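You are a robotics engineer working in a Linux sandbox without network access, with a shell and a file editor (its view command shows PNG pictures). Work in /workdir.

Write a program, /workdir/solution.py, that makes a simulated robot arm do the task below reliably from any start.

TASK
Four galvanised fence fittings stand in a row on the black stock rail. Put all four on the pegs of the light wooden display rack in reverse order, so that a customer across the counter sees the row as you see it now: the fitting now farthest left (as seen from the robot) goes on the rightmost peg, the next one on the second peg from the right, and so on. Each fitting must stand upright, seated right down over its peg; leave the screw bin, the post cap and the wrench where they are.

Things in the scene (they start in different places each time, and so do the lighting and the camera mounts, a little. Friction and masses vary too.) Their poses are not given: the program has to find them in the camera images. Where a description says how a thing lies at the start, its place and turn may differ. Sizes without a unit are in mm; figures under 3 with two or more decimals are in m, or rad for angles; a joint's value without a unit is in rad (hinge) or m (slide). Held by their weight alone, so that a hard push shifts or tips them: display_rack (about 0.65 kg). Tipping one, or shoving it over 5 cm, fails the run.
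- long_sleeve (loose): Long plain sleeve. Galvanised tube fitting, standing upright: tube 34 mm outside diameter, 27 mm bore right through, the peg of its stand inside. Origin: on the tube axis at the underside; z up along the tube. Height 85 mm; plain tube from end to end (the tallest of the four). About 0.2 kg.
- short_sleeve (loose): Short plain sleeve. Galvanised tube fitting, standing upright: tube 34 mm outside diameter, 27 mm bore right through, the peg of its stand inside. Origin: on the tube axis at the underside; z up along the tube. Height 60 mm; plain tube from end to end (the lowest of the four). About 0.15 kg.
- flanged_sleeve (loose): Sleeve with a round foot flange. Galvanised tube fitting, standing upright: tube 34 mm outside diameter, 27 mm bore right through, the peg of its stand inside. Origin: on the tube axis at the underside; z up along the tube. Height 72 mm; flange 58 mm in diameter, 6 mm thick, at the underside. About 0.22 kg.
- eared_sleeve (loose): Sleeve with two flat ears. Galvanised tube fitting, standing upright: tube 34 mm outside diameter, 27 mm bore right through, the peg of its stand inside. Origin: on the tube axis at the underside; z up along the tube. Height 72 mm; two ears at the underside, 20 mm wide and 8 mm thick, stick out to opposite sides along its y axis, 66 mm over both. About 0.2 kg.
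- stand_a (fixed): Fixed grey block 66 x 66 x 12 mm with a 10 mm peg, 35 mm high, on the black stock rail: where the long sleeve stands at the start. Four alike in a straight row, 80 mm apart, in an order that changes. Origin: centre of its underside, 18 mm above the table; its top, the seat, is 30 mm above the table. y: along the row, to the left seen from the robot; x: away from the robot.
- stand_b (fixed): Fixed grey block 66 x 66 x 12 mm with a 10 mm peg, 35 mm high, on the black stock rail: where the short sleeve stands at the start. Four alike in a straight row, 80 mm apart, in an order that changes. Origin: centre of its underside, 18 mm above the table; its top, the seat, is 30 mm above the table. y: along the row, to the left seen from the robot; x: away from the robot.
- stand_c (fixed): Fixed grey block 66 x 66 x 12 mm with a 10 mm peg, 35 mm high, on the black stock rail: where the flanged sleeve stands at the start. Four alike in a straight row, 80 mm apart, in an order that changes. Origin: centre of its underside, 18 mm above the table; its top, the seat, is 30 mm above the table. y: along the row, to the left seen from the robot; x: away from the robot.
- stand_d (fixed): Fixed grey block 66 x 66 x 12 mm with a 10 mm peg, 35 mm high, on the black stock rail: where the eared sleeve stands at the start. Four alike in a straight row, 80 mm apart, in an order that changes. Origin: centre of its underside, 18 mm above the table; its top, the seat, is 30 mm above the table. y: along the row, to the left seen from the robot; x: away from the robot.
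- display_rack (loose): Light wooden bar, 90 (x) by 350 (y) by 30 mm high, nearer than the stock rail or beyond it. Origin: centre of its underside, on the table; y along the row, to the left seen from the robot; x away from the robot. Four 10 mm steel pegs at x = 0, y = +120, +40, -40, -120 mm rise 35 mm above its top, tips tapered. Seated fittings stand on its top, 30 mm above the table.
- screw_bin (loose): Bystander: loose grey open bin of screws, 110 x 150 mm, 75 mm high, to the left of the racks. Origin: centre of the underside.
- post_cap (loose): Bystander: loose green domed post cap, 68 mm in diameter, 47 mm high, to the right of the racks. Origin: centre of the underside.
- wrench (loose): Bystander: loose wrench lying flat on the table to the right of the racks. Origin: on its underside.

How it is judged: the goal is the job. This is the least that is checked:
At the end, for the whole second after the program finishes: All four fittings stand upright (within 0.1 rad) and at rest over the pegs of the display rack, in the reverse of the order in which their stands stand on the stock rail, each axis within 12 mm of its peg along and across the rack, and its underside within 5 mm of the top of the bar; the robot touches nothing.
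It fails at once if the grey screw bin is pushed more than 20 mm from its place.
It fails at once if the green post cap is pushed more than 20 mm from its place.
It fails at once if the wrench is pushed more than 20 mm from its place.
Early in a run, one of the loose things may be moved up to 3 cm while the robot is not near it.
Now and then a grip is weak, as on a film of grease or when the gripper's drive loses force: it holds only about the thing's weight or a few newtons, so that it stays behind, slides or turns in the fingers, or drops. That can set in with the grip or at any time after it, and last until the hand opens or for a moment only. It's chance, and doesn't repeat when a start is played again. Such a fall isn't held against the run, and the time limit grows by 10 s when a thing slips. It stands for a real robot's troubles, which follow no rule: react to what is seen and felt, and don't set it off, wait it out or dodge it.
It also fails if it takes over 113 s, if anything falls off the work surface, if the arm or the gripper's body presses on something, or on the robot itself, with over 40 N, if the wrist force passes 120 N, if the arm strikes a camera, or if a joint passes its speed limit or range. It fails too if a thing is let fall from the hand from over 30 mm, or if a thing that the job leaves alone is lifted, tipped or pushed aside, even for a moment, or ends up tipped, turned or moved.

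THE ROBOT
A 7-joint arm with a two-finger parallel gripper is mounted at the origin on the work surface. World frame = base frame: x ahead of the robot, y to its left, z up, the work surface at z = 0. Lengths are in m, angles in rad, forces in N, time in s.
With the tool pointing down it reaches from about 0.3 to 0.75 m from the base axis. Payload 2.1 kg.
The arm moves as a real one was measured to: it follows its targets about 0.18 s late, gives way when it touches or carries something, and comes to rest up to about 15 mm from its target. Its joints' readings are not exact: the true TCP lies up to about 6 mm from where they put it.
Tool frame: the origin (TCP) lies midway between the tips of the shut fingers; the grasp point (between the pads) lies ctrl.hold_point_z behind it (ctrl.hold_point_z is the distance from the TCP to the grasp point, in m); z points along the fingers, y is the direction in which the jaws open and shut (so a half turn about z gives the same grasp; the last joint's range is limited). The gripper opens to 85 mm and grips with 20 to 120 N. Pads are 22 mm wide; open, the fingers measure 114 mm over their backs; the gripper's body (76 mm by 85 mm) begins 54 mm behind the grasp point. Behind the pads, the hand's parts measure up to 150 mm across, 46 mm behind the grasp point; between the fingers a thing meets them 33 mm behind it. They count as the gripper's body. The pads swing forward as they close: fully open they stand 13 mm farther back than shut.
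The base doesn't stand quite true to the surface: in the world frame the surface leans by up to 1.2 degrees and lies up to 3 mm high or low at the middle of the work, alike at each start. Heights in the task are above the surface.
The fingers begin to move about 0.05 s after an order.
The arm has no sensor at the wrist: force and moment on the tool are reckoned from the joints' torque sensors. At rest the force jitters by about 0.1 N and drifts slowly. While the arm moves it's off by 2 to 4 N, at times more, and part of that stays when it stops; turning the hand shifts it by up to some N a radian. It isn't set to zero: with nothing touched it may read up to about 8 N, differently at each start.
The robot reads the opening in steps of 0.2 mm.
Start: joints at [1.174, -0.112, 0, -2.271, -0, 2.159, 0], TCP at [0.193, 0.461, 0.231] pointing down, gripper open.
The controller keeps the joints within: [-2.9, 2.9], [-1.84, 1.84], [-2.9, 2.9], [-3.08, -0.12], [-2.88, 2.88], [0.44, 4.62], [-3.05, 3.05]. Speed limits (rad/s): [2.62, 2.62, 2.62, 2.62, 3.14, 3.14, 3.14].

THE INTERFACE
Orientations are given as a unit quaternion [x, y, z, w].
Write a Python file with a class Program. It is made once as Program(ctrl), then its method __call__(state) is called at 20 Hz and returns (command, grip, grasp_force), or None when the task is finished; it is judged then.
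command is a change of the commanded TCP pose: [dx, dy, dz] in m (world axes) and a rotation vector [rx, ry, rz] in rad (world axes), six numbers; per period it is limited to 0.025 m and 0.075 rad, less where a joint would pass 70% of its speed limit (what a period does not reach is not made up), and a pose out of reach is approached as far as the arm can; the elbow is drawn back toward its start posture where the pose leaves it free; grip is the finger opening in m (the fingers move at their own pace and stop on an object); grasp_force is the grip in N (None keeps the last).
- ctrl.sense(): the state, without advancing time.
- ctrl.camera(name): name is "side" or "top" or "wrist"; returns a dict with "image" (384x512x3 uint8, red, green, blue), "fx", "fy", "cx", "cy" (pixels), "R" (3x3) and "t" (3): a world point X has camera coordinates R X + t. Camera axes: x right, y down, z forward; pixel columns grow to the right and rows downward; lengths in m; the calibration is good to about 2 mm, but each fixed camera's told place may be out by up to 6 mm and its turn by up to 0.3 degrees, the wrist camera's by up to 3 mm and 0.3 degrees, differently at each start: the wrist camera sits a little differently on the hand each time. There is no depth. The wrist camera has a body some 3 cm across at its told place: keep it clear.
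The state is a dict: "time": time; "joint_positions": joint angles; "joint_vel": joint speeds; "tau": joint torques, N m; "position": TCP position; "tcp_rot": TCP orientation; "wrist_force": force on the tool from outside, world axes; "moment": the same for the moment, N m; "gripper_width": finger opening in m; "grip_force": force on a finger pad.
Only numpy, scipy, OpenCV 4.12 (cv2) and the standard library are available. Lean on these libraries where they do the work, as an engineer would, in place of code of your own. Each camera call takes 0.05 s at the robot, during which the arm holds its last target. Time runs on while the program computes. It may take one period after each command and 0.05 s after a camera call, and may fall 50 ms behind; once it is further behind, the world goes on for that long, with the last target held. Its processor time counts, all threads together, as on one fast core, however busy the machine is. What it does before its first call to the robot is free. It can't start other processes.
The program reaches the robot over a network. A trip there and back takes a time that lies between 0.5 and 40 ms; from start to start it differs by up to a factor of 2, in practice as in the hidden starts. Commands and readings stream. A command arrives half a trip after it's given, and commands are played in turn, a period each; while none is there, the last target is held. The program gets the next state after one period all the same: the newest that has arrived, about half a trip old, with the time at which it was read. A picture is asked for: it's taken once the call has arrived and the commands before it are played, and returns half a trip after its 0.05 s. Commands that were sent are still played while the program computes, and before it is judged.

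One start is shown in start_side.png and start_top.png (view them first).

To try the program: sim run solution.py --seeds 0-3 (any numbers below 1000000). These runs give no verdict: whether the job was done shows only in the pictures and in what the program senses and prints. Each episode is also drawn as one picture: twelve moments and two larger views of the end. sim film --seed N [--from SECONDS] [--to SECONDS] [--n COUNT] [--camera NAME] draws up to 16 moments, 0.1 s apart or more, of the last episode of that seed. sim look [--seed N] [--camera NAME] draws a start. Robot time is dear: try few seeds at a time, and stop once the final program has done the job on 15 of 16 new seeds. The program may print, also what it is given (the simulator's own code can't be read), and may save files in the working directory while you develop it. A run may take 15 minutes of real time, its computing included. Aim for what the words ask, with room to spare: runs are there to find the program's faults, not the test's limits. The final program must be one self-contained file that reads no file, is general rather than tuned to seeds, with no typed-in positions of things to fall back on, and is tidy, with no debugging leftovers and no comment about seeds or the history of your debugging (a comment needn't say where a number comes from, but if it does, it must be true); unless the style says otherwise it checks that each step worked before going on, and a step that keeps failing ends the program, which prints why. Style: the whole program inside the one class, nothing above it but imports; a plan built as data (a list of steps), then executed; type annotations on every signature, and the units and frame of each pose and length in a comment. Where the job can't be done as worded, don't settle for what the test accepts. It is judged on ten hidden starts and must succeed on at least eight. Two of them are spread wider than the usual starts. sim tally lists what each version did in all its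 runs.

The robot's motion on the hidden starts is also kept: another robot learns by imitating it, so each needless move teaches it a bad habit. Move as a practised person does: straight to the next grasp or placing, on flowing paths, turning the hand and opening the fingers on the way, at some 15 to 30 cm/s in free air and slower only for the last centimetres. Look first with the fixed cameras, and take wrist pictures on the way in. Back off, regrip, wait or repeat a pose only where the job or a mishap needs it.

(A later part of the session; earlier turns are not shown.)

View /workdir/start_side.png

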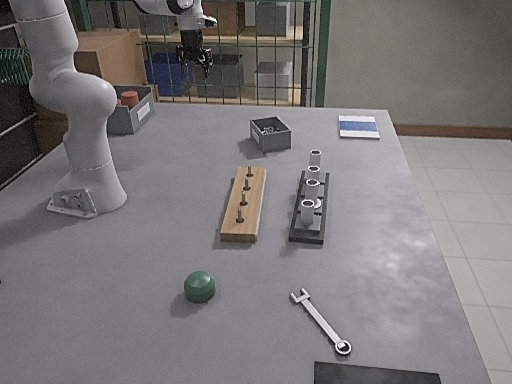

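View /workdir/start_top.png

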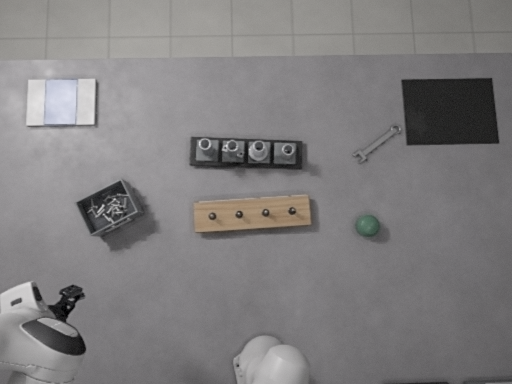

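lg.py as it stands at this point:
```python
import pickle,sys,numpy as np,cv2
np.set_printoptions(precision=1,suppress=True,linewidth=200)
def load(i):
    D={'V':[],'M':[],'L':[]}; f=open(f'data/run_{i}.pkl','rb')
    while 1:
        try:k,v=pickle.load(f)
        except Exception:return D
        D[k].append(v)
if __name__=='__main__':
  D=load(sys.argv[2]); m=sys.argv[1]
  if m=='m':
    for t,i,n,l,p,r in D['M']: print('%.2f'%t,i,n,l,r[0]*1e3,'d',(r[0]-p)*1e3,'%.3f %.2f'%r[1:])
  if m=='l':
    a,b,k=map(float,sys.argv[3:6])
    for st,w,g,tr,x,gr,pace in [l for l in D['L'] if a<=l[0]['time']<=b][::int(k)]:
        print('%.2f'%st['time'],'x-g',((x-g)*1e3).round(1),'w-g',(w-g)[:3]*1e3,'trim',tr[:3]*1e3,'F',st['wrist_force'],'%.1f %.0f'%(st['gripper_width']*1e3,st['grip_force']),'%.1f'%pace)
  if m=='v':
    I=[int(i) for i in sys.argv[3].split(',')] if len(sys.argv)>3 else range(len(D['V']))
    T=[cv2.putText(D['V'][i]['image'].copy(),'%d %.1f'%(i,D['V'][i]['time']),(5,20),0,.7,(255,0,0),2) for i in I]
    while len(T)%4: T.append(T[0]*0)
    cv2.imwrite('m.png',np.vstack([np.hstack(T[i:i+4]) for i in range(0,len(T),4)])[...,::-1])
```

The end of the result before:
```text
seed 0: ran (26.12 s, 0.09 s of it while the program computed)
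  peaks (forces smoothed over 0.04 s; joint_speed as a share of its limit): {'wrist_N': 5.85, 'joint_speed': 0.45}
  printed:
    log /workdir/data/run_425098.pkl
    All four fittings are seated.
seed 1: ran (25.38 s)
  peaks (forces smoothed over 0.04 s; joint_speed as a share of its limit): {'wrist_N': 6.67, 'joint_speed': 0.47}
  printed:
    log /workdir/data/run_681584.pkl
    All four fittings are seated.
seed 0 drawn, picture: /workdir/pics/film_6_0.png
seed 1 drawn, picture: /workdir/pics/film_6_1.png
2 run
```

View /workdir/pics/film_6_1.png

```bash
cd /workdir; python3 lg.py m 681584; python3 lg.py l 681584 2.2 14 2
```

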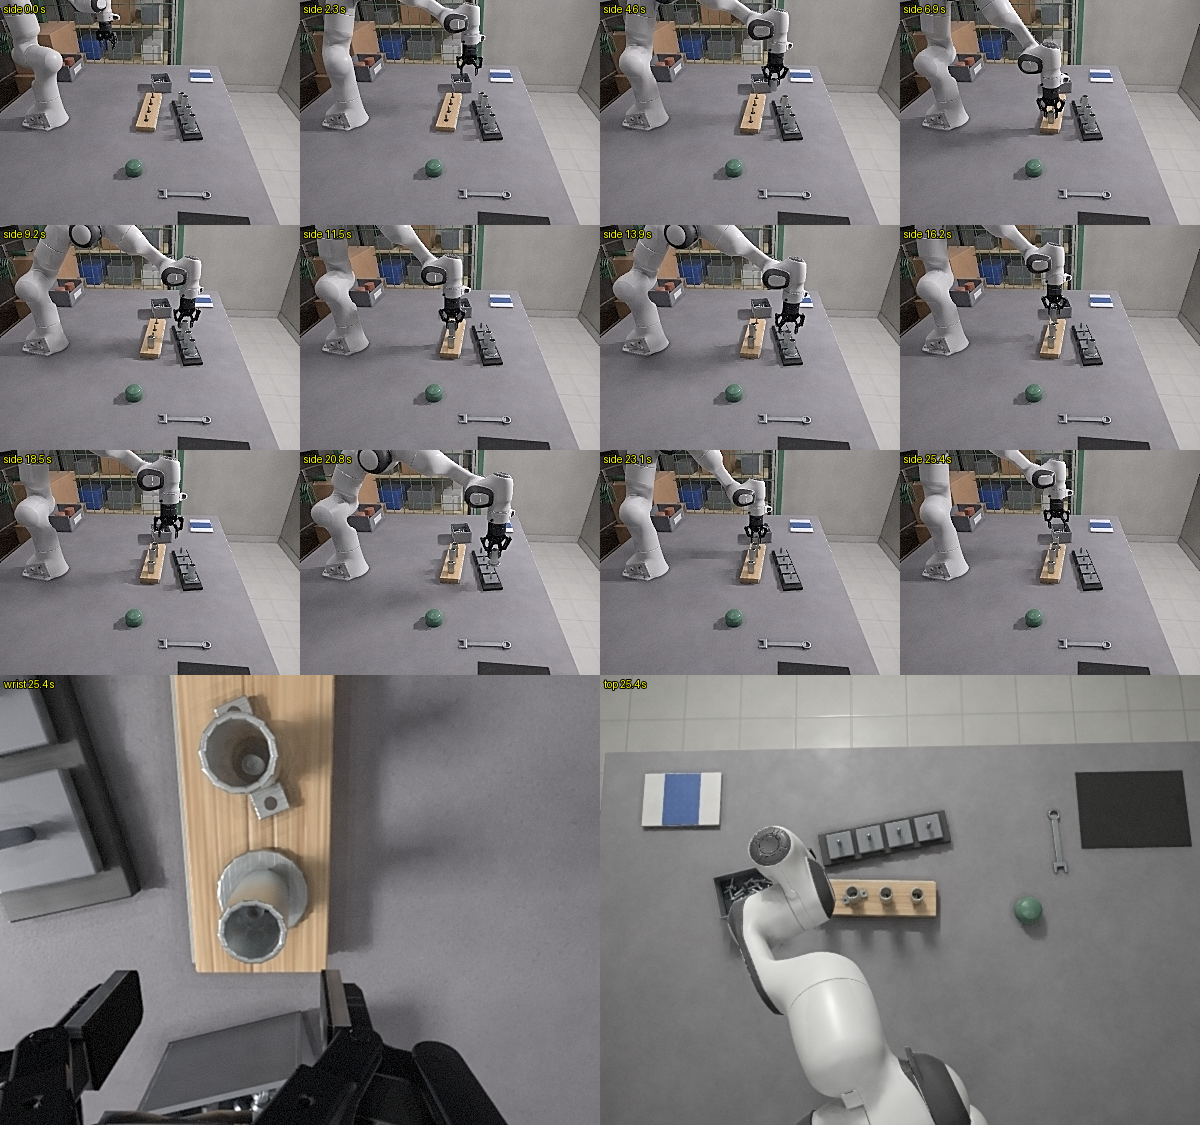

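```text
2.35 1 _find_on_stand 96 [663.  182.3  35.3] d [14.9 -8.9  5.3] 0.209 0.70
2.35 1 _find_on_stand 60 [663.2 183.9  91.3] d [  0.3   1.6 -16. ] 0.000 0.84
2.78 2 _find_on_stand 96 [662.6 182.3  34. ] d [-0.4 -0.  -1.3] 0.190 0.70
2.78 2 _find_on_stand 60 [660.4 182.9  94. ] d [ -2.2   0.6 -12. ] 0.000 0.71
3.51 3 _find_in_hand 60 [  2.6   3.5 -35. ] d [4.  6.3 3. ] 0.000 0.49
4.09 4 _find_in_hand 60 [  2.6   3.5 -35. ] d [0. 0. 0.] 0.000 0.47
4.92 5 _find_in_hand 60 [  1.2   2.7 -36.7] d [-1.4 -0.8 -1.7] 0.000 0.45
4.92 5 _find_peg 208 [479.4   3.1  16.7] d [  3.6  -0.9 -13.3] -0.055 0.17
4.92 5 _find_peg 24 [479.9   3.3  16.7] d [0.5 0.2 0. ] 0.000 0.14
4.92 5 _find_peg 208 [514.8 -14.4  30. ] d [ 39.  -18.5   0. ] -0.021 0.47
4.92 5 _find_peg 24 [514.5 -14.6  30. ] d [-0.3 -0.2  0. ] 0.000 0.89
5.25 6 _find_in_hand 60 [  1.3   3.  -36.4] d [0.1 0.3 0.3] 0.000 0.44
5.25 6 _find_peg 208 [513.2 -14.   36. ] d [-1.3  0.6  6. ] -0.015 0.36
5.25 6 _find_peg 24 [512.9 -14.4  36. ] d [-0.3 -0.3  0. ] 0.000 0.72
5.53 7 _find_in_hand 60 [  0.8   2.6 -37. ] d [-0.5 -0.3 -0.7] 0.000 0.46
5.53 7 _find_peg 208 [512.6 -13.4  34.7] d [-0.2  1.  -1.3] -0.015 0.39
5.53 7 _find_peg 24 [512.  -13.5  34.7] d [-0.7 -0.2  0. ] 0.000 0.35
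5.53 7 _find_peg 208 [512.6 -13.4  34.7] d [-0.2  1.  -1.3] -0.015 0.39
5.53 7 _find_peg 24 [512.  -13.5  34.7] d [-0.7 -0.2  0. ] 0.000 0.35
8.27 8 _find_on_stand 96 [676.5 102.8  33.3] d [-1.2 -0.9 -0.7] 0.194 0.72
8.27 8 _find_on_stand 60 [677.5 103.7 114. ] d [1.  0.9 8.7] 0.000 0.77
8.49 9 _find_on_stand 96 [677.  102.6  33.3] d [ 0.5 -0.2  0. ] 0.194 0.76
8.49 9 _find_on_stand 60 [676.  102.1 117.3] d [-1.  -0.6 12. ] 0.000 0.68
9.38 10 _find_in_hand 60 [  1.6   2.6 -42.3] d [1.6 4.6 0.3] 0.000 0.39
9.96 11 _find_in_hand 60 [  3.3   3.4 -40.7] d [1.6 0.8 1.7] 0.000 0.38
10.48 12 _find_in_hand 60 [  2.1   2.7 -42. ] d [-1.2 -0.7 -1.3] 0.000 0.40
10.48 12 _find_peg 176 [517.4  64.9  29.3] d [ 3.3 -0.7 -6.7] -0.021 0.47
10.48 12 _find_peg 24 [516.2  64.7  29.3] d [-1.2 -0.2  0. ] 0.000 0.74
10.77 13 _find_in_hand 60 [  2.5   2.8 -41.7] d [0.4 0.1 0.3] 0.000 0.39
10.77 13 _find_peg 176 [517.6  65.7  32.7] d [1.4 0.9 3.3] -0.027 0.37
10.77 13 _find_peg 24 [516.8  66.   32.7] d [-0.8  0.3  0. ] 0.000 0.74
11.05 14 _find_in_hand 60 [  3.    2.9 -41. ] d [0.5 0.2 0.7] 0.000 0.41
11.05 14 _find_peg 176 [516.9  69.9  37.3] d [0.1 3.9 4.7] -0.021 0.38
11.05 14 _find_peg 24 [515.8  66.4  37.3] d [-1.2 -3.5  0. ] 0.000 0.31
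11.05 14 _find_peg 176 [517.5  76.3  35.3] d [ 0.7 10.3  2.7] -0.021 0.37
11.05 14 _find_peg 24 [519.9  77.8  35.3] d [2.3 1.5 0. ] 0.000 0.07
13.38 15 _find_on_stand 96 [691.   23.6  32.7] d [-1.5 -0.5 -0.7] 0.190 0.80
13.38 15 _find_on_stand 60 [691.4  21.5 102.7] d [ 0.5 -2.2 -2. ] 0.000 0.82
13.61 16 _find_on_stand 96 [690.5  23.5  32.7] d [-0.5 -0.2  0. ] 0.194 0.73
13.61 16 _find_on_stand 60 [690.   21.1 103.3] d [-0.5 -2.4 -1.3] 0.000 0.69
14.44 17 _find_in_hand 60 [  3.7   3.6 -39.4] d [3.4 5.6 4. ] 0.000 0.30
15.02 18 _find_in_hand 60 [  0.7   3.3 -46.1] d [-3.  -0.3 -6.7] 0.000 0.35
15.70 19 _find_in_hand 60 [  3.1   2.8 -43.1] d [ 2.4 -0.5  3. ] 0.000 0.36
15.70 19 _find_peg 144 [520.2 145.6  31.3] d [ 1.3 -0.3 -1.3] -0.021 0.56
15.70 19 _find_peg 24 [519.7 145.5  31.3] d [-0.5 -0.2  0. ] 0.000 0.74
15.98 20 _find_in_hand 60 [  1.5   1.9 -45.1] d [-1.6 -0.9 -2. ] 0.000 0.40
15.98 20 _find_peg 144 [520.6 147.6  30.7] d [ 0.9  2.2 -0.7] -0.015 0.41
15.98 20 _find_peg 24 [520.4 147.6  30.7] d [-0.2  0.   0. ] 0.000 0.74
16.31 21 _find_in_hand 60 [  2.3   2.2 -44.1] d [0.8 0.3 1. ] 0.000 0.41
16.31 21 _find_peg 144 [520.  146.6  36.7] d [-0.4 -1.   6. ] -0.021 0.34
16.31 21 _find_peg 24 [518.8 146.9  36.7] d [-1.2  0.3  0. ] 0.000 0.22
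16.31 21 _find_peg 144 [520.  146.6  36.7] d [-0.4 -1.   6. ] -0.021 0.34
16.31 21 _find_peg 24 [518.8 146.9  36.7] d [-1.2  0.3  0. ] 0.000 0.22
18.89 22 _find_on_stand 96 [705.1 -55.4  32. ] d [-0.9 -0.4 -0.7] 0.190 0.84
18.89 22 _find_on_stand 60 [705.5 -50.6 102. ] d [ 0.4  4.8 -2. ] 0.000 0.77
19.12 23 _find_on_stand 96 [704.1 -55.9  32. ] d [-1.  -0.5  0. ] 0.190 0.70
19.12 23 _find_on_stand 60 [704.  -50.3 100.7] d [-0.1  5.6 -3.3] 0.000 0.73
20.10 24 _find_in_hand 60 [  5.5   4.7 -37.2] d [5.3 7.2 2.7] 0.000 0.35
20.68 25 _find_in_hand 60 [  6.4   5.  -36.2] d [0.9 0.3 1. ] 0.000 0.37
21.72 26 _find_in_hand 60 [  7.1   5.  -35.5] d [0.7 0.  0.7] 0.000 0.37
21.72 26 _find_peg 112 [521.6 228.5  26.7] d [ 0.   0.9 -4. ] -0.015 0.65
21.72 26 _find_peg 24 [521.9 228.9  26.7] d [0.3 0.3 0. ] 0.000 0.76
22.04 27 _find_in_hand 60 [  0.5   2.8 -42.5] d [-6.6 -2.2 -7. ] 0.000 0.37
22.04 27 _find_peg 112 [523.5 229.8  25.3] d [ 1.6  0.9 -1.3] -0.021 0.43
22.04 27 _find_peg 24 [523.2 229.6  25.3] d [-0.3 -0.2  0. ] 0.000 0.33
22.04 27 _find_peg 112 [523.5 229.8  25.3] d [ 1.6  0.9 -1.3] -0.021 0.43
22.04 27 _find_peg 24 [523.2 229.6  25.3] d [-0.3 -0.2  0. ] 0.000 0.33
22.48 28 _find_in_hand 60 [  0.    2.5 -43.2] d [-0.5 -0.3 -0.7] 0.000 0.39
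22.48 28 _find_peg 112 [523.8 232.7  37.3] d [ 1.9  3.8 10.7] -0.027 0.46
22.48 28 _find_peg 24 [524.3 232.9  37.3] d [0.5 0.2 0. ] 0.000 0.27
22.48 28 _find_peg 112 [523.8 232.7  37.3] d [ 1.9  3.8 10.7] -0.027 0.46
22.48 28 _find_peg 24 [524.3 232.9  37.3] d [0.5 0.2 0. ] 0.000 0.27
2.20 x-g [-85.7  38.1 113.3  -9.5 -12.1 -89.8] w-g [-23.8  14.1  95.4] trim [ 1.6 -0.5 -2. ] F [ 1.7 -1.5 -1.4] 66.0 0 1.0
2.30 x-g [-63.3  23.9 109.2 -11.3  -9.3 -63.2] w-g [-8.7  5.2 82. ] trim [ 1.7 -0.2 -2.2] F [ 0.6 -0.5 -0.5] 66.0 0 1.0
2.48 x-g [-40.8   8.7 104.2 -11.2  -5.7 -65.5] w-g [-8.7  4.2 58.6] trim [ 1.7  0.7 -2.4] F [ 1.9 -1.3  0. ] 66.0 0 1.0
2.58 x-g [-28.    0.5  90.6 -12.    1.  -56.6] w-g [-3.9  1.9 41.1] trim [ 1.8  1.9 -2.5] F [ 2.4 -1.4 -0.7] 66.0 0 1.0
2.68 x-g [-21.3  -2.1  74.3  -9.6  11.8 -42.6] w-g [-1.5  0.7 27.6] trim [ 2.4  3.3 -2.6] F [ 1.4 -1.4 -0.3] 66.0 0 1.0
2.78 x-g [-13.1  -1.1  51.3  -7.8  17.5  -9. ] w-g [ 1.6  1.  15. ] trim [ 3.6  4.6 -2.6] F [ 1.4  0.1 -1.1] 66.0 0 1.0
2.96 x-g [-5.9  0.4 18.6 -8.3 18.4  5.9] w-g [0.9 0.5 2.3] trim [ 5.7  5.4 -1.9] F [ 1.4 -1.  -1.5] 66.0 0 1.0
3.06 x-g [-3.5  1.2  8.4 -8.  17.3  7. ] w-g [ 0.6  0.3 -0.6] trim [ 6.9  5.5 -1.6] F [ 1.9 -0.1 -0.4] 66.0 0 1.0
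3.16 x-g [-1.4  1.7  2.6 -5.6 12.6  6.2] w-g [ 0.6  0.3 -0.6] trim [ 7.6  5.3 -1.6] F [ 2.1 -0.5 -1.4] 66.0 0 1.0
3.26 x-g [-0.1  1.6 -0.6 -2.2  9.1  4.2] w-g [ 0.6  0.3 -0.6] trim [ 7.9  5.  -1.6] F [ 2.  -0.7 -1.5] 56.5 0 1.0
3.36 x-g [ 0.5  1.4 -1.5  1.9  7.3  2.1] w-g [ 0.6  0.3 -0.6] trim [ 7.9  4.7 -1.6] F [ 0.7 -0.5 -0.9] 41.6 0 1.0
3.46 x-g [ 1.9  1.8 -0.4  5.7  3.7  0.8] w-g [ 0.6  0.3 -0.6] trim [ 7.8  4.3 -1.6] F [ 0.9 -1.  -0.3] 31.9 61 1.0
3.64 x-g [189.9 184.    0.2   5.2   5.2 224.8] w-g [188.8 181.4  14. ] trim [ 7.2  3.4 -1.2] F [ 2.3 -0.5 -2.8] 31.9 61 1.0
3.74 x-g [190.  184.2   0.1   6.7   5.  224.4] w-g [188.8 181.4  32.6] trim [ 6.9  2.6 -0.6] F [ 1.6 -0.3 -2.5] 31.9 61 1.0
3.84 x-g [191.4 184.5   2.5   6.9   0.9 224.6] w-g [188.7 181.3  57.5] trim [6.3 1.8 0. ] F [ 0.8 -0.1 -4.4] 31.9 61 1.0
3.94 x-g [194.  184.8  12.5   5.1  -6.6 228.3] w-g [185.6 178.3  77.2] trim [5.  0.8 0.5] F [ 2.  -0.8 -3.6] 31.9 61 1.0
4.04 x-g [194.8 184.7  31.9   4.5  -7.5 233.3] w-g [177.4 170.5  92.2] trim [ 3.2 -0.3  0.8] F [ 1.9 -0.  -4.4] 31.9 61 1.0
4.22 x-g [192.2 179.3  77.9   6.8 -11.6 234.3] w-g [147.7 141.9 108.7] trim [ 0.8 -1.9  0.8] F [ 2.  -0.2 -1.6] 31.9 61 1.0
4.33 x-g [188.6 172.8  96.7   8.7 -14.5 228.4] w-g [128.3 123.3 110.9] trim [-0.5 -2.9  0.4] F [ 1.1  0.4 -0.6] 31.9 61 1.0
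4.42 x-g [178.6 161.  104.6   7.6  -8.8 213.2] w-g [108.8 104.6 111. ] trim [-1.8 -3.8 -0.2] F [ 2.6 -0.2 -1.5] 31.9 61 1.0
4.53 x-g [159.3 139.1 106.9   3.7   8.6 186.5] w-g [ 89.4  85.9 111. ] trim [-2.8 -4.4 -0.7] F [ 2.   0.7 -3.1] 31.9 61 1.0
4.62 x-g [138.5 114.5 107.5   1.8  17.5 156.5] w-g [ 69.9  67.2 111. ] trim [-3.6 -4.7 -0.7] F [ 2.3 -1.3 -2. ] 31.9 61 1.0
4.72 x-g [117.6  91.4 107.2   1.8  18.4 126.5] w-g [ 50.4  48.5 110.4] trim [-4.2 -4.7 -0.3] F [ 1.6 -0.9 -2.6] 31.9 61 1.0
4.83 x-g [ 96.1  70.7 106.8   2.3  17.   98.6] w-g [ 31.2  30.  106.7] trim [-4.7 -4.6  0.7] F [ 1.5 -0.7 -1.4] 31.9 61 1.0
4.92 x-g [ 34.8  69.  108.3   2.6  15.7  59.6] w-g [-16.8  27.9  99.6] trim [-5.2 -4.5  1.5] F [ 1.3 -1.4 -2.7] 31.9 61 1.0
5.10 x-g [ -3.1  35.9 104.4   2.3  13.   18.1] w-g [-14.5   7.7  75.7] trim [-5.4 -4.2  1.7] F [ 1.  -1.9 -1.6] 31.9 61 1.0
5.20 x-g [-15.5  23.9 100.5   4.1   6.7  -1.9] w-g [-6.5  2.8 59.9] trim [-4.9 -4.   1.4] F [ 0.6 -0.4 -0.3] 31.9 61 1.0
5.38 x-g [-14.7   4.3  71.9  -6.1  -9.  -14.6] w-g [-1.4  1.  33.9] trim [-3.  -3.2  1.1] F [ 0.6 -2.  -1.8] 31.9 61 1.0
5.48 x-g [-13.   -1.6  56.5 -13.9  -4.7 -11.3] w-g [-0.4  0.4 26.5] trim [-1.2 -1.9  1. ] F [ 1.1 -1.6 -2.4] 31.9 61 1.0
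5.67 x-g [-11.8  -2.1  33.6 -13.    2.7  -2.3] w-g [-0.3 -0.1 14.4] trim [ 2.5 -0.4  1.2] F [ 1.  -1.7 -2.5] 31.9 61 1.0
5.77 x-g [-10.2  -0.8  24.9 -11.8   5.3   0.5] w-g [-0.1 -0.1  9. ] trim [ 5.1 -0.   1.5] F [ 1.4 -1.5 -0.8] 31.9 61 1.0
5.87 x-g [-6.2  0.8 20.1 -9.7  0.9  0.9] w-g [-0.  -0.   4.4] trim [ 6.8 -0.2  1.7] F [ 0.5 -1.7 -2.1] 31.9 61 1.0
5.97 x-g [-3.3  1.  14.9 -7.9 -0.7  0.5] w-g [-0.  -0.   0.4] trim [ 7.8 -0.5  1.6] F [-0.  -0.9 -1.5] 31.9 61 1.0
6.07 x-g [-1.6  0.1  9.7 -7.2  0.1  0.3] w-g [-0.  -0.  -1.3] trim [ 8.3 -0.6  1.6] F [ 2.1 -1.2 -1.8] 31.9 61 1.0
6.17 x-g [-0.8 -0.9  4.8 -6.8  1.7  0.1] w-g [-0.  -0.  -3.8] trim [ 8.5 -0.4  1.6] F [ 0.2 -1.8 -2.1] 31.9 61 1.0
6.27 x-g [-0.5 -1.4  1.3 -6.4  2.8  0.2] w-g [-0.  -0.  -6.3] trim [ 8.7 -0.   1.6] F [-0.2 -0.9 -2.1] 31.9 61 1.0
6.37 x-g [-0.2 -1.2 -1.2 -5.6  2.4  0.4] w-g [-0.  -0.  -8.8] trim [8.7 0.3 1.6] F [ 0.1 -1.4 -2.5] 31.9 61 1.0
6.47 x-g [ 0.  -0.5 -3.2 -4.7  1.5  0.7] w-g [ -0.   -0.  -11.3] trim [8.8 0.5 1.6] F [ 0.8 -1.2 -2.2] 31.9 61 1.0
6.57 x-g [ 0.2  0.1 -5.1 -3.9  0.8  1.1] w-g [ -0.   -0.  -13.8] trim [8.7 0.5 1.6] F [ 2.  -0.7 -2.1] 31.9 61 1.0
6.67 x-g [ 0.2  0.4 -7.3 -3.3  0.6  1.1] w-g [ -0.   -0.  -16.3] trim [8.6 0.4 1.6] F [ 1.7 -0.7 -1.1] 31.9 61 1.0
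6.77 x-g [ 1.   0.1 -7.7 -2.7 -1.5  0.5] w-g [-0.  -0.  -7.7] trim [8.4 0.4 1.6] F [ 0.3 -1.1  2.9] 31.9 61 1.0
6.87 x-g [ 1.2  0.1 -7.8 -1.7 -2.5  0.2] w-g [-0.  -0.  -7.7] trim [8.1 0.3 1.6] F [ 1.5 -0.6 -0.5] 34.4 0 1.0
6.97 x-g [-166.  -118.5  -16.8    6.1   -4.4 -205.4] w-g [-167.5 -118.6  -12.6] trim [7.7 0.3 0.6] F [ 2.1 -0.8 -0.5] 48.8 0 1.0
7.07 x-g [-165.2 -118.5  -16.4    6.7   -5.8 -205.7] w-g [-167.5 -118.6   -0.7] trim [7.1 0.3 0.1] F [ 2.1 -1.8 -0.7] 63.5 0 1.0
7.17 x-g [-164.3 -118.4  -15.8    7.1   -7.6 -205.9] w-g [-167.5 -118.6   19.3] trim [6.3 0.2 0.3] F [ 1.  -1.5 -1.6] 66.0 0 1.0
7.27 x-g [-162.6 -118.1  -12.5    8.   -10.  -206. ] w-g [-166.8 -118.2   45.1] trim [5.  0.1 0.7] F [ 0.5 -2.1 -2.4] 66.0 0 1.0
7.37 x-g [-161.4 -117.3   -1.6   12.6   -8.8 -206.2] w-g [-161.5 -114.4   66.4] trim [ 3.5 -0.1  1. ] F [ 1.4 -2.3 -2. ] 66.0 0 1.0
7.47 x-g [-159.8 -115.7   19.1   18.9   -8.5 -203.4] w-g [-150.9 -106.8   82.3] trim [ 1.9 -0.5  1.3] F [ 0.6 -1.9 -2.8] 66.0 0 1.0
7.57 x-g [-156.8 -113.    45.4   21.7  -12.3 -192.7] w-g [-134.6  -95.3   93.6] trim [ 0.8 -0.7  1.4] F [ 0.9 -1.5 -0.8] 66.0 0 1.0
7.67 x-g [-151.7 -107.8   70.6   21.6  -18.3 -175.5] w-g [-113.3  -80.2   99.6] trim [ 0.4 -0.6  1.3] F [ 1.  -1.8 -0.3] 66.0 0 1.0
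7.77 x-g [-142.8  -99.1   90.2   20.   -22.9 -152.9] w-g [-91.3 -64.6 101. ] trim [ 0.5 -0.4  0.9] F [ 0.6 -1.8  0.5] 66.0 0 1.0
7.87 x-g [-129.7  -86.7  103.9   17.8  -25.3 -125.5] w-g [-69.3 -49.  101. ] trim [ 0.8 -0.2 -0.3] F [ 1.2 -2.3 -0.9] 66.0 0 1.0
7.97 x-g [-112.7  -71.5  111.3   15.3  -25.2  -94.7] w-g [-47.3 -33.5  99.2] trim [ 1.1 -0.  -2.9] F [ 1.7 -2.6  0.1] 66.0 0 1.0
8.07 x-g [-92.8 -55.2 111.9  13.3 -21.4 -63.9] w-g [-26.  -18.4  93.4] trim [ 1.5  0.1 -6.6] F [ 0.2 -0.7  0.7] 66.0 0 1.0
8.17 x-g [-71.5 -39.  106.6  11.9 -15.7 -35.5] w-g [-10.5  -7.4  83.2] trim [ 1.9  0.1 -9.3] F [ 1.7 -1.5 -0.2] 66.0 0 1.0
8.27 x-g [-49.9 -23.7  88.6  11.3  -9.9 -15.7] w-g [-2.2 -1.6 63.4] trim [  2.3   0.1 -10.1] F [ 0.5 -1.2 -0.4] 66.0 0 1.0
8.44 x-g [-19.2  -3.5  63.2  11.1  -0.6   9.6] w-g [ 0.1  0.  39.4] trim [ 2.9 -0.5 -9.3] F [ 2.6  0.3 -1.9] 66.0 0 1.0
8.62 x-g [-6.9  2.8 34.6 10.6 15.1 12.9] w-g [ 0.9  0.9 18. ] trim [ 4.2 -1.6 -8.3] F [ 1.5  0.1 -0.3] 66.0 0 1.0
8.72 x-g [-5.8  2.7 23.6 10.6 21.8 12.3] w-g [ 0.4  0.4 10.9] trim [ 5.6 -2.2 -7.4] F [ 1.6 -0.4 -2.1] 66.0 0 1.0
8.82 x-g [-3.7  2.5 16.1  9.2 18.1  9.9] w-g [0.2 0.2 4.2] trim [ 6.8 -2.7 -6.6] F [ 0.4 -1.2 -0.4] 66.0 0 1.0
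8.93 x-g [-1.4  1.9  9.2  7.3 12.3  7.7] w-g [ 0.1  0.1 -0.2] trim [ 7.5 -3.1 -5.8] F [ 1.4 -0.8 -0.8] 66.0 0 1.0
9.03 x-g [-0.   1.1  3.   5.9  9.2  6.2] w-g [ 0.1  0.1 -0.2] trim [ 7.7 -3.3 -5.8] F [ 1.6 -1.8 -1.7] 66.0 0 1.0
9.12 x-g [ 0.6  0.6 -2.   5.1  8.4  5.4] w-g [ 0.1  0.1 -0.2] trim [ 7.6 -3.5 -5.8] F [ 1.1 -1.9 -0.6] 63.5 0 1.0
9.22 x-g [ 0.8  0.4 -4.7  4.7  8.   4.8] w-g [ 0.1  0.1 -0.2] trim [ 7.5 -3.6 -5.8] F [ 1.8 -0.8 -0.3] 49.1 0 1.0
9.32 x-g [ 1.   0.4 -5.2  4.4  7.4  4.3] w-g [ 0.1  0.1 -0.2] trim [ 7.2 -3.7 -5.8] F [ 0.7 -0.1  7. ] 34.2 23 1.0
9.51 x-g [166.4  38.3  -4.2   0.4   5.4 212.7] w-g [164.6  38.   13.9] trim [ 6.5 -3.8 -3.6] F [ 1.5 -0.8 -0.8] 33.3 60 1.0
9.61 x-g [166.4  38.4  -4.1   0.4   5.3 212.5] w-g [164.6  38.   32.6] trim [ 6.  -3.9 -2.2] F [ 1.4 -0.6 -1.4] 33.3 60 1.0
9.71 x-g [167.5  38.4  -1.3  -0.5   1.3 212.6] w-g [164.6  37.9  57.5] trim [ 5.3 -4.  -1.3] F [ 1.6  0.1 -3.8] 33.3 60 1.0
9.81 x-g [169.3  38.6   9.5  -1.8  -4.7 212.9] w-g [160.4  37.   77.2] trim [ 4.1 -4.2 -0.7] F [ 0.6 -0.9 -4.5] 33.3 60 1.0
9.91 x-g [169.9  38.8  30.   -2.   -7.  210.3] w-g [149.7  34.5  92. ] trim [ 2.5 -4.5 -0.4] F [ 0.8 -0.8 -3.7] 33.3 60 1.0
10.08 x-g [165.8  38.8  72.5  -2.6  -9.3 191.3] w-g [112.9  26.9 106.8] trim [-0.  -5.  -0.3] F [ 2.7 -1.  -1.7] 33.3 60 1.0
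10.18 x-g [160.2  36.9  92.   -3.4 -11.5 180.5] w-g [ 86.5  20.3 109.5] trim [-1.5 -5.4 -0.5] F [ 4.1 -0.  -1.1] 33.3 60 1.0
10.28 x-g [147.1  32.7 100.9  -3.8  -6.4 155.2] w-g [ 60.1  14.  108.9] trim [-3.  -5.7 -1. ] F [ 3.6 -0.  -1.6] 33.3 60 1.0
10.38 x-g [121.6  25.1 104.1  -3.2  11.6 119.2] w-g [ 34.4   8.  104.3] trim [-4.1 -5.9 -1.3] F [ 1.6 -0.1 -1.8] 33.3 60 1.0
10.48 x-g [ 90.8  16.9 113.1  -3.   21.1  89.4] w-g [ 12.5   3.2 101.4] trim [-4.9 -6.  -1.4] F [ 2.4 -0.5 -0.6] 33.3 60 1.0
10.67 x-g [ 39.6   4.8 106.   -2.3  20.8  36.6] w-g [-0.9 -0.1 72.1] trim [-5.7 -5.9 -1.3] F [-0.2 -1.6 -2.8] 33.3 60 1.0
10.77 x-g [20.4  0.8 95.3 -1.9 16.  29.3] w-g [-0.8 -0.7 52.8] trim [-6.  -5.7 -1.5] F [ 0.4 -1.4 -0.3] 33.3 60 1.0
10.95 x-g [-0.9 -2.1 62.2 -2.8  5.1 15.4] w-g [-0.4 -0.3 32.8] trim [-4.9 -5.1 -1.3] F [-0.1 -1.3 -3.9] 33.3 60 1.0
11.05 x-g [-6.7 -2.4 47.4 -3.2  6.7 12.6] w-g [ 0.   0.3 24. ] trim [-2.9 -4.4 -1. ] F [ 1.  -1.  -2.6] 33.3 60 1.0
11.22 x-g [-5.4 -2.6 29.1 -4.8  2.1  8.2] w-g [ 0.   0.1 12.5] trim [-0.2 -3.3 -0.4] F [ 0.5 -2.9 -3.2] 33.3 60 1.0
11.32 x-g [-4.2 -2.6 21.7 -5.5  0.9  6.9] w-g [0.  0.1 7.5] trim [ 1.1 -2.5  0.1] F [ 1.5 -0.6 -2.2] 33.3 60 1.0
11.43 x-g [-3.3 -2.6 15.4 -6.1 -0.2  5.7] w-g [0.  0.  3.1] trim [ 2.1 -1.7  0.5] F [ 1.5 -2.  -2.3] 33.3 60 1.0
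11.53 x-g [-2.9 -2.6  9.7 -6.5  0.4  4.7] w-g [ 0.  0. -0.] trim [ 2.9 -1.   0.9] F [ 2.1 -1.7 -2.4] 33.3 60 1.0
11.62 x-g [-2.7 -2.5  5.1 -6.8  0.7  4.2] w-g [ 0.   0.  -2.5] trim [ 3.7 -0.2  0.9] F [ 1.3 -1.7 -3.1] 33.3 60 1.0
11.72 x-g [-2.6 -2.3  1.4 -7.   1.1  3.9] w-g [ 0.  0. -5.] trim [4.4 0.4 0.9] F [ 1.3 -1.8 -3.2] 33.3 60 1.0
11.82 x-g [-2.4 -1.9 -1.4 -7.1  0.8  3.9] w-g [ 0.   0.  -7.5] trim [5.1 1.  0.9] F [ 0.5 -2.2 -2.8] 33.3 60 1.0
11.93 x-g [-2.2 -1.4 -3.8 -7.1  0.4  3.9] w-g [  0.   0. -10.] trim [5.7 1.4 0.9] F [ 1.5 -2.4 -2.8] 33.3 60 1.0
12.03 x-g [-1.5 -1.1 -4.5 -7.2 -1.4  3.9] w-g [ 0.   0.  -4.6] trim [6.2 1.7 0.9] F [ 1.4 -2.5 -1.1] 33.3 60 1.0
12.12 x-g [-179.7   38.3    4.6   -3.8   -3.2 -217.7] w-g [-178.7   39.1    6.4] trim [6.5 2.  0.7] F [ 1.2 -2.5 -0.9] 42.9 0 1.0
12.22 x-g [-178.5   38.7    5.4   -3.9   -5.5 -217.5] w-g [-178.7   39.1   13.7] trim [6.6 2.1 0.4] F [ 0.7 -1.5 -0.5] 57.6 0 1.0
12.32 x-g [-177.    39.2    6.5   -4.    -8.3 -217.5] w-g [-178.7   39.1   29.7] trim [6.2 2.1 0.2] F [ 0.7 -2.2 -0.5] 66.0 0 1.0
12.43 x-g [-174.8   39.6    8.3   -4.1  -11.6 -217.5] w-g [-178.7   39.1   52.2] trim [5.3 2.  0.5] F [ 0.4 -1.6 -0.6] 66.0 0 1.0
12.53 x-g [-173.2   39.9   14.5   -3.7   -9.2 -217.7] w-g [-175.8   38.4   69.9] trim [3.9 1.8 0.9] F [ 0.8 -1.  -1.7] 66.0 0 1.0
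12.62 x-g [-171.9   40.3   29.1   -2.6   -5.3 -217.7] w-g [-165.8   36.2   83.4] trim [2.2 1.5 1.2] F [ 1.3 -0.6 -2.8] 66.0 0 1.0
12.72 x-g [-170.1   40.6   50.1   -1.5   -6.3 -218.1] w-g [-147.1   32.2   93.5] trim [1.  0.9 1.4] F [ 0.4 -1.6 -0.8] 66.0 0 1.0
12.82 x-g [-165.8   40.    71.5   -0.8  -11.5 -220.4] w-g [-121.6   26.6   99.2] trim [0.6 0.4 1.4] F [ 1.1 -1.5 -0.4] 66.0 0 1.0
12.93 x-g [-156.3   37.7   89.4   -1.   -17.1 -212.4] w-g [-95.3  20.8 101. ] trim [ 0.8 -0.1  1. ] F [-0.2 -0.8 -0.9] 66.0 0 1.0
13.03 x-g [-140.8   32.9  103.3   -2.2  -21.5 -188.4] w-g [-68.9  15.1 100.4] trim [ 1.2 -0.4 -0.1] F [-0.5 -0.7  0.3] 66.0 0 1.0
13.12 x-g [-119.7   26.4  111.7   -4.1  -22.9 -156.4] w-g [-42.8   9.4  96.8] trim [ 1.6 -0.7 -3. ] F [ 0.2 -2.   0. ] 66.0 0 1.0
13.22 x-g [ -95.2   19.5  112.8   -6.   -19.6 -121.8] w-g [-20.1   4.4  88.4] trim [ 2.  -0.8 -7.2] F [ 1.3 -0.5 -0.3] 66.0 0 1.0
13.32 x-g [-69.4  12.7 106.7  -7.7 -13.6 -89.3] w-g [-6.4  1.4 76.5] trim [  2.4  -0.9 -10.1] F [ 2.1 -1.  -0.2] 66.0 0 1.0
13.51 x-g [-26.1   4.6  81.7  -9.4  -0.5 -45.3] w-g [ 0.6  1.5 49.5] trim [  2.8  -0.7 -10.3] F [ 2.9 -1.1  0.2] 66.0 0 1.0
13.61 x-g [-11.2   1.4  63.5  -9.2   7.5 -41.4] w-g [ 1.4  1.  34.8] trim [ 2.9 -0.3 -9.9] F [ 2.2 -0.6 -1.2] 66.0 0 1.0
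13.79 x-g [ -5.3  -0.8  33.4  -6.5  23.7 -34.9] w-g [ 0.7  0.4 15.5] trim [ 4.3  0.7 -9. ] F [ 2.4 -0.6 -2.9] 66.0 0 1.0
13.89 x-g [ -4.3  -0.5  22.   -5.7  25.  -30.2] w-g [0.3 0.2 7.5] trim [ 5.5  1.3 -8.3] F [ 0.  -0.9 -1.6] 66.0 0 1.0
13.99 x-g [ -2.    0.5  12.9  -5.9  18.1 -22.8] w-g [0.1 0.1 0.8] trim [ 6.3  1.4 -7.5] F [ 2.4 -1.4 -0.6] 66.0 0 1.0
```

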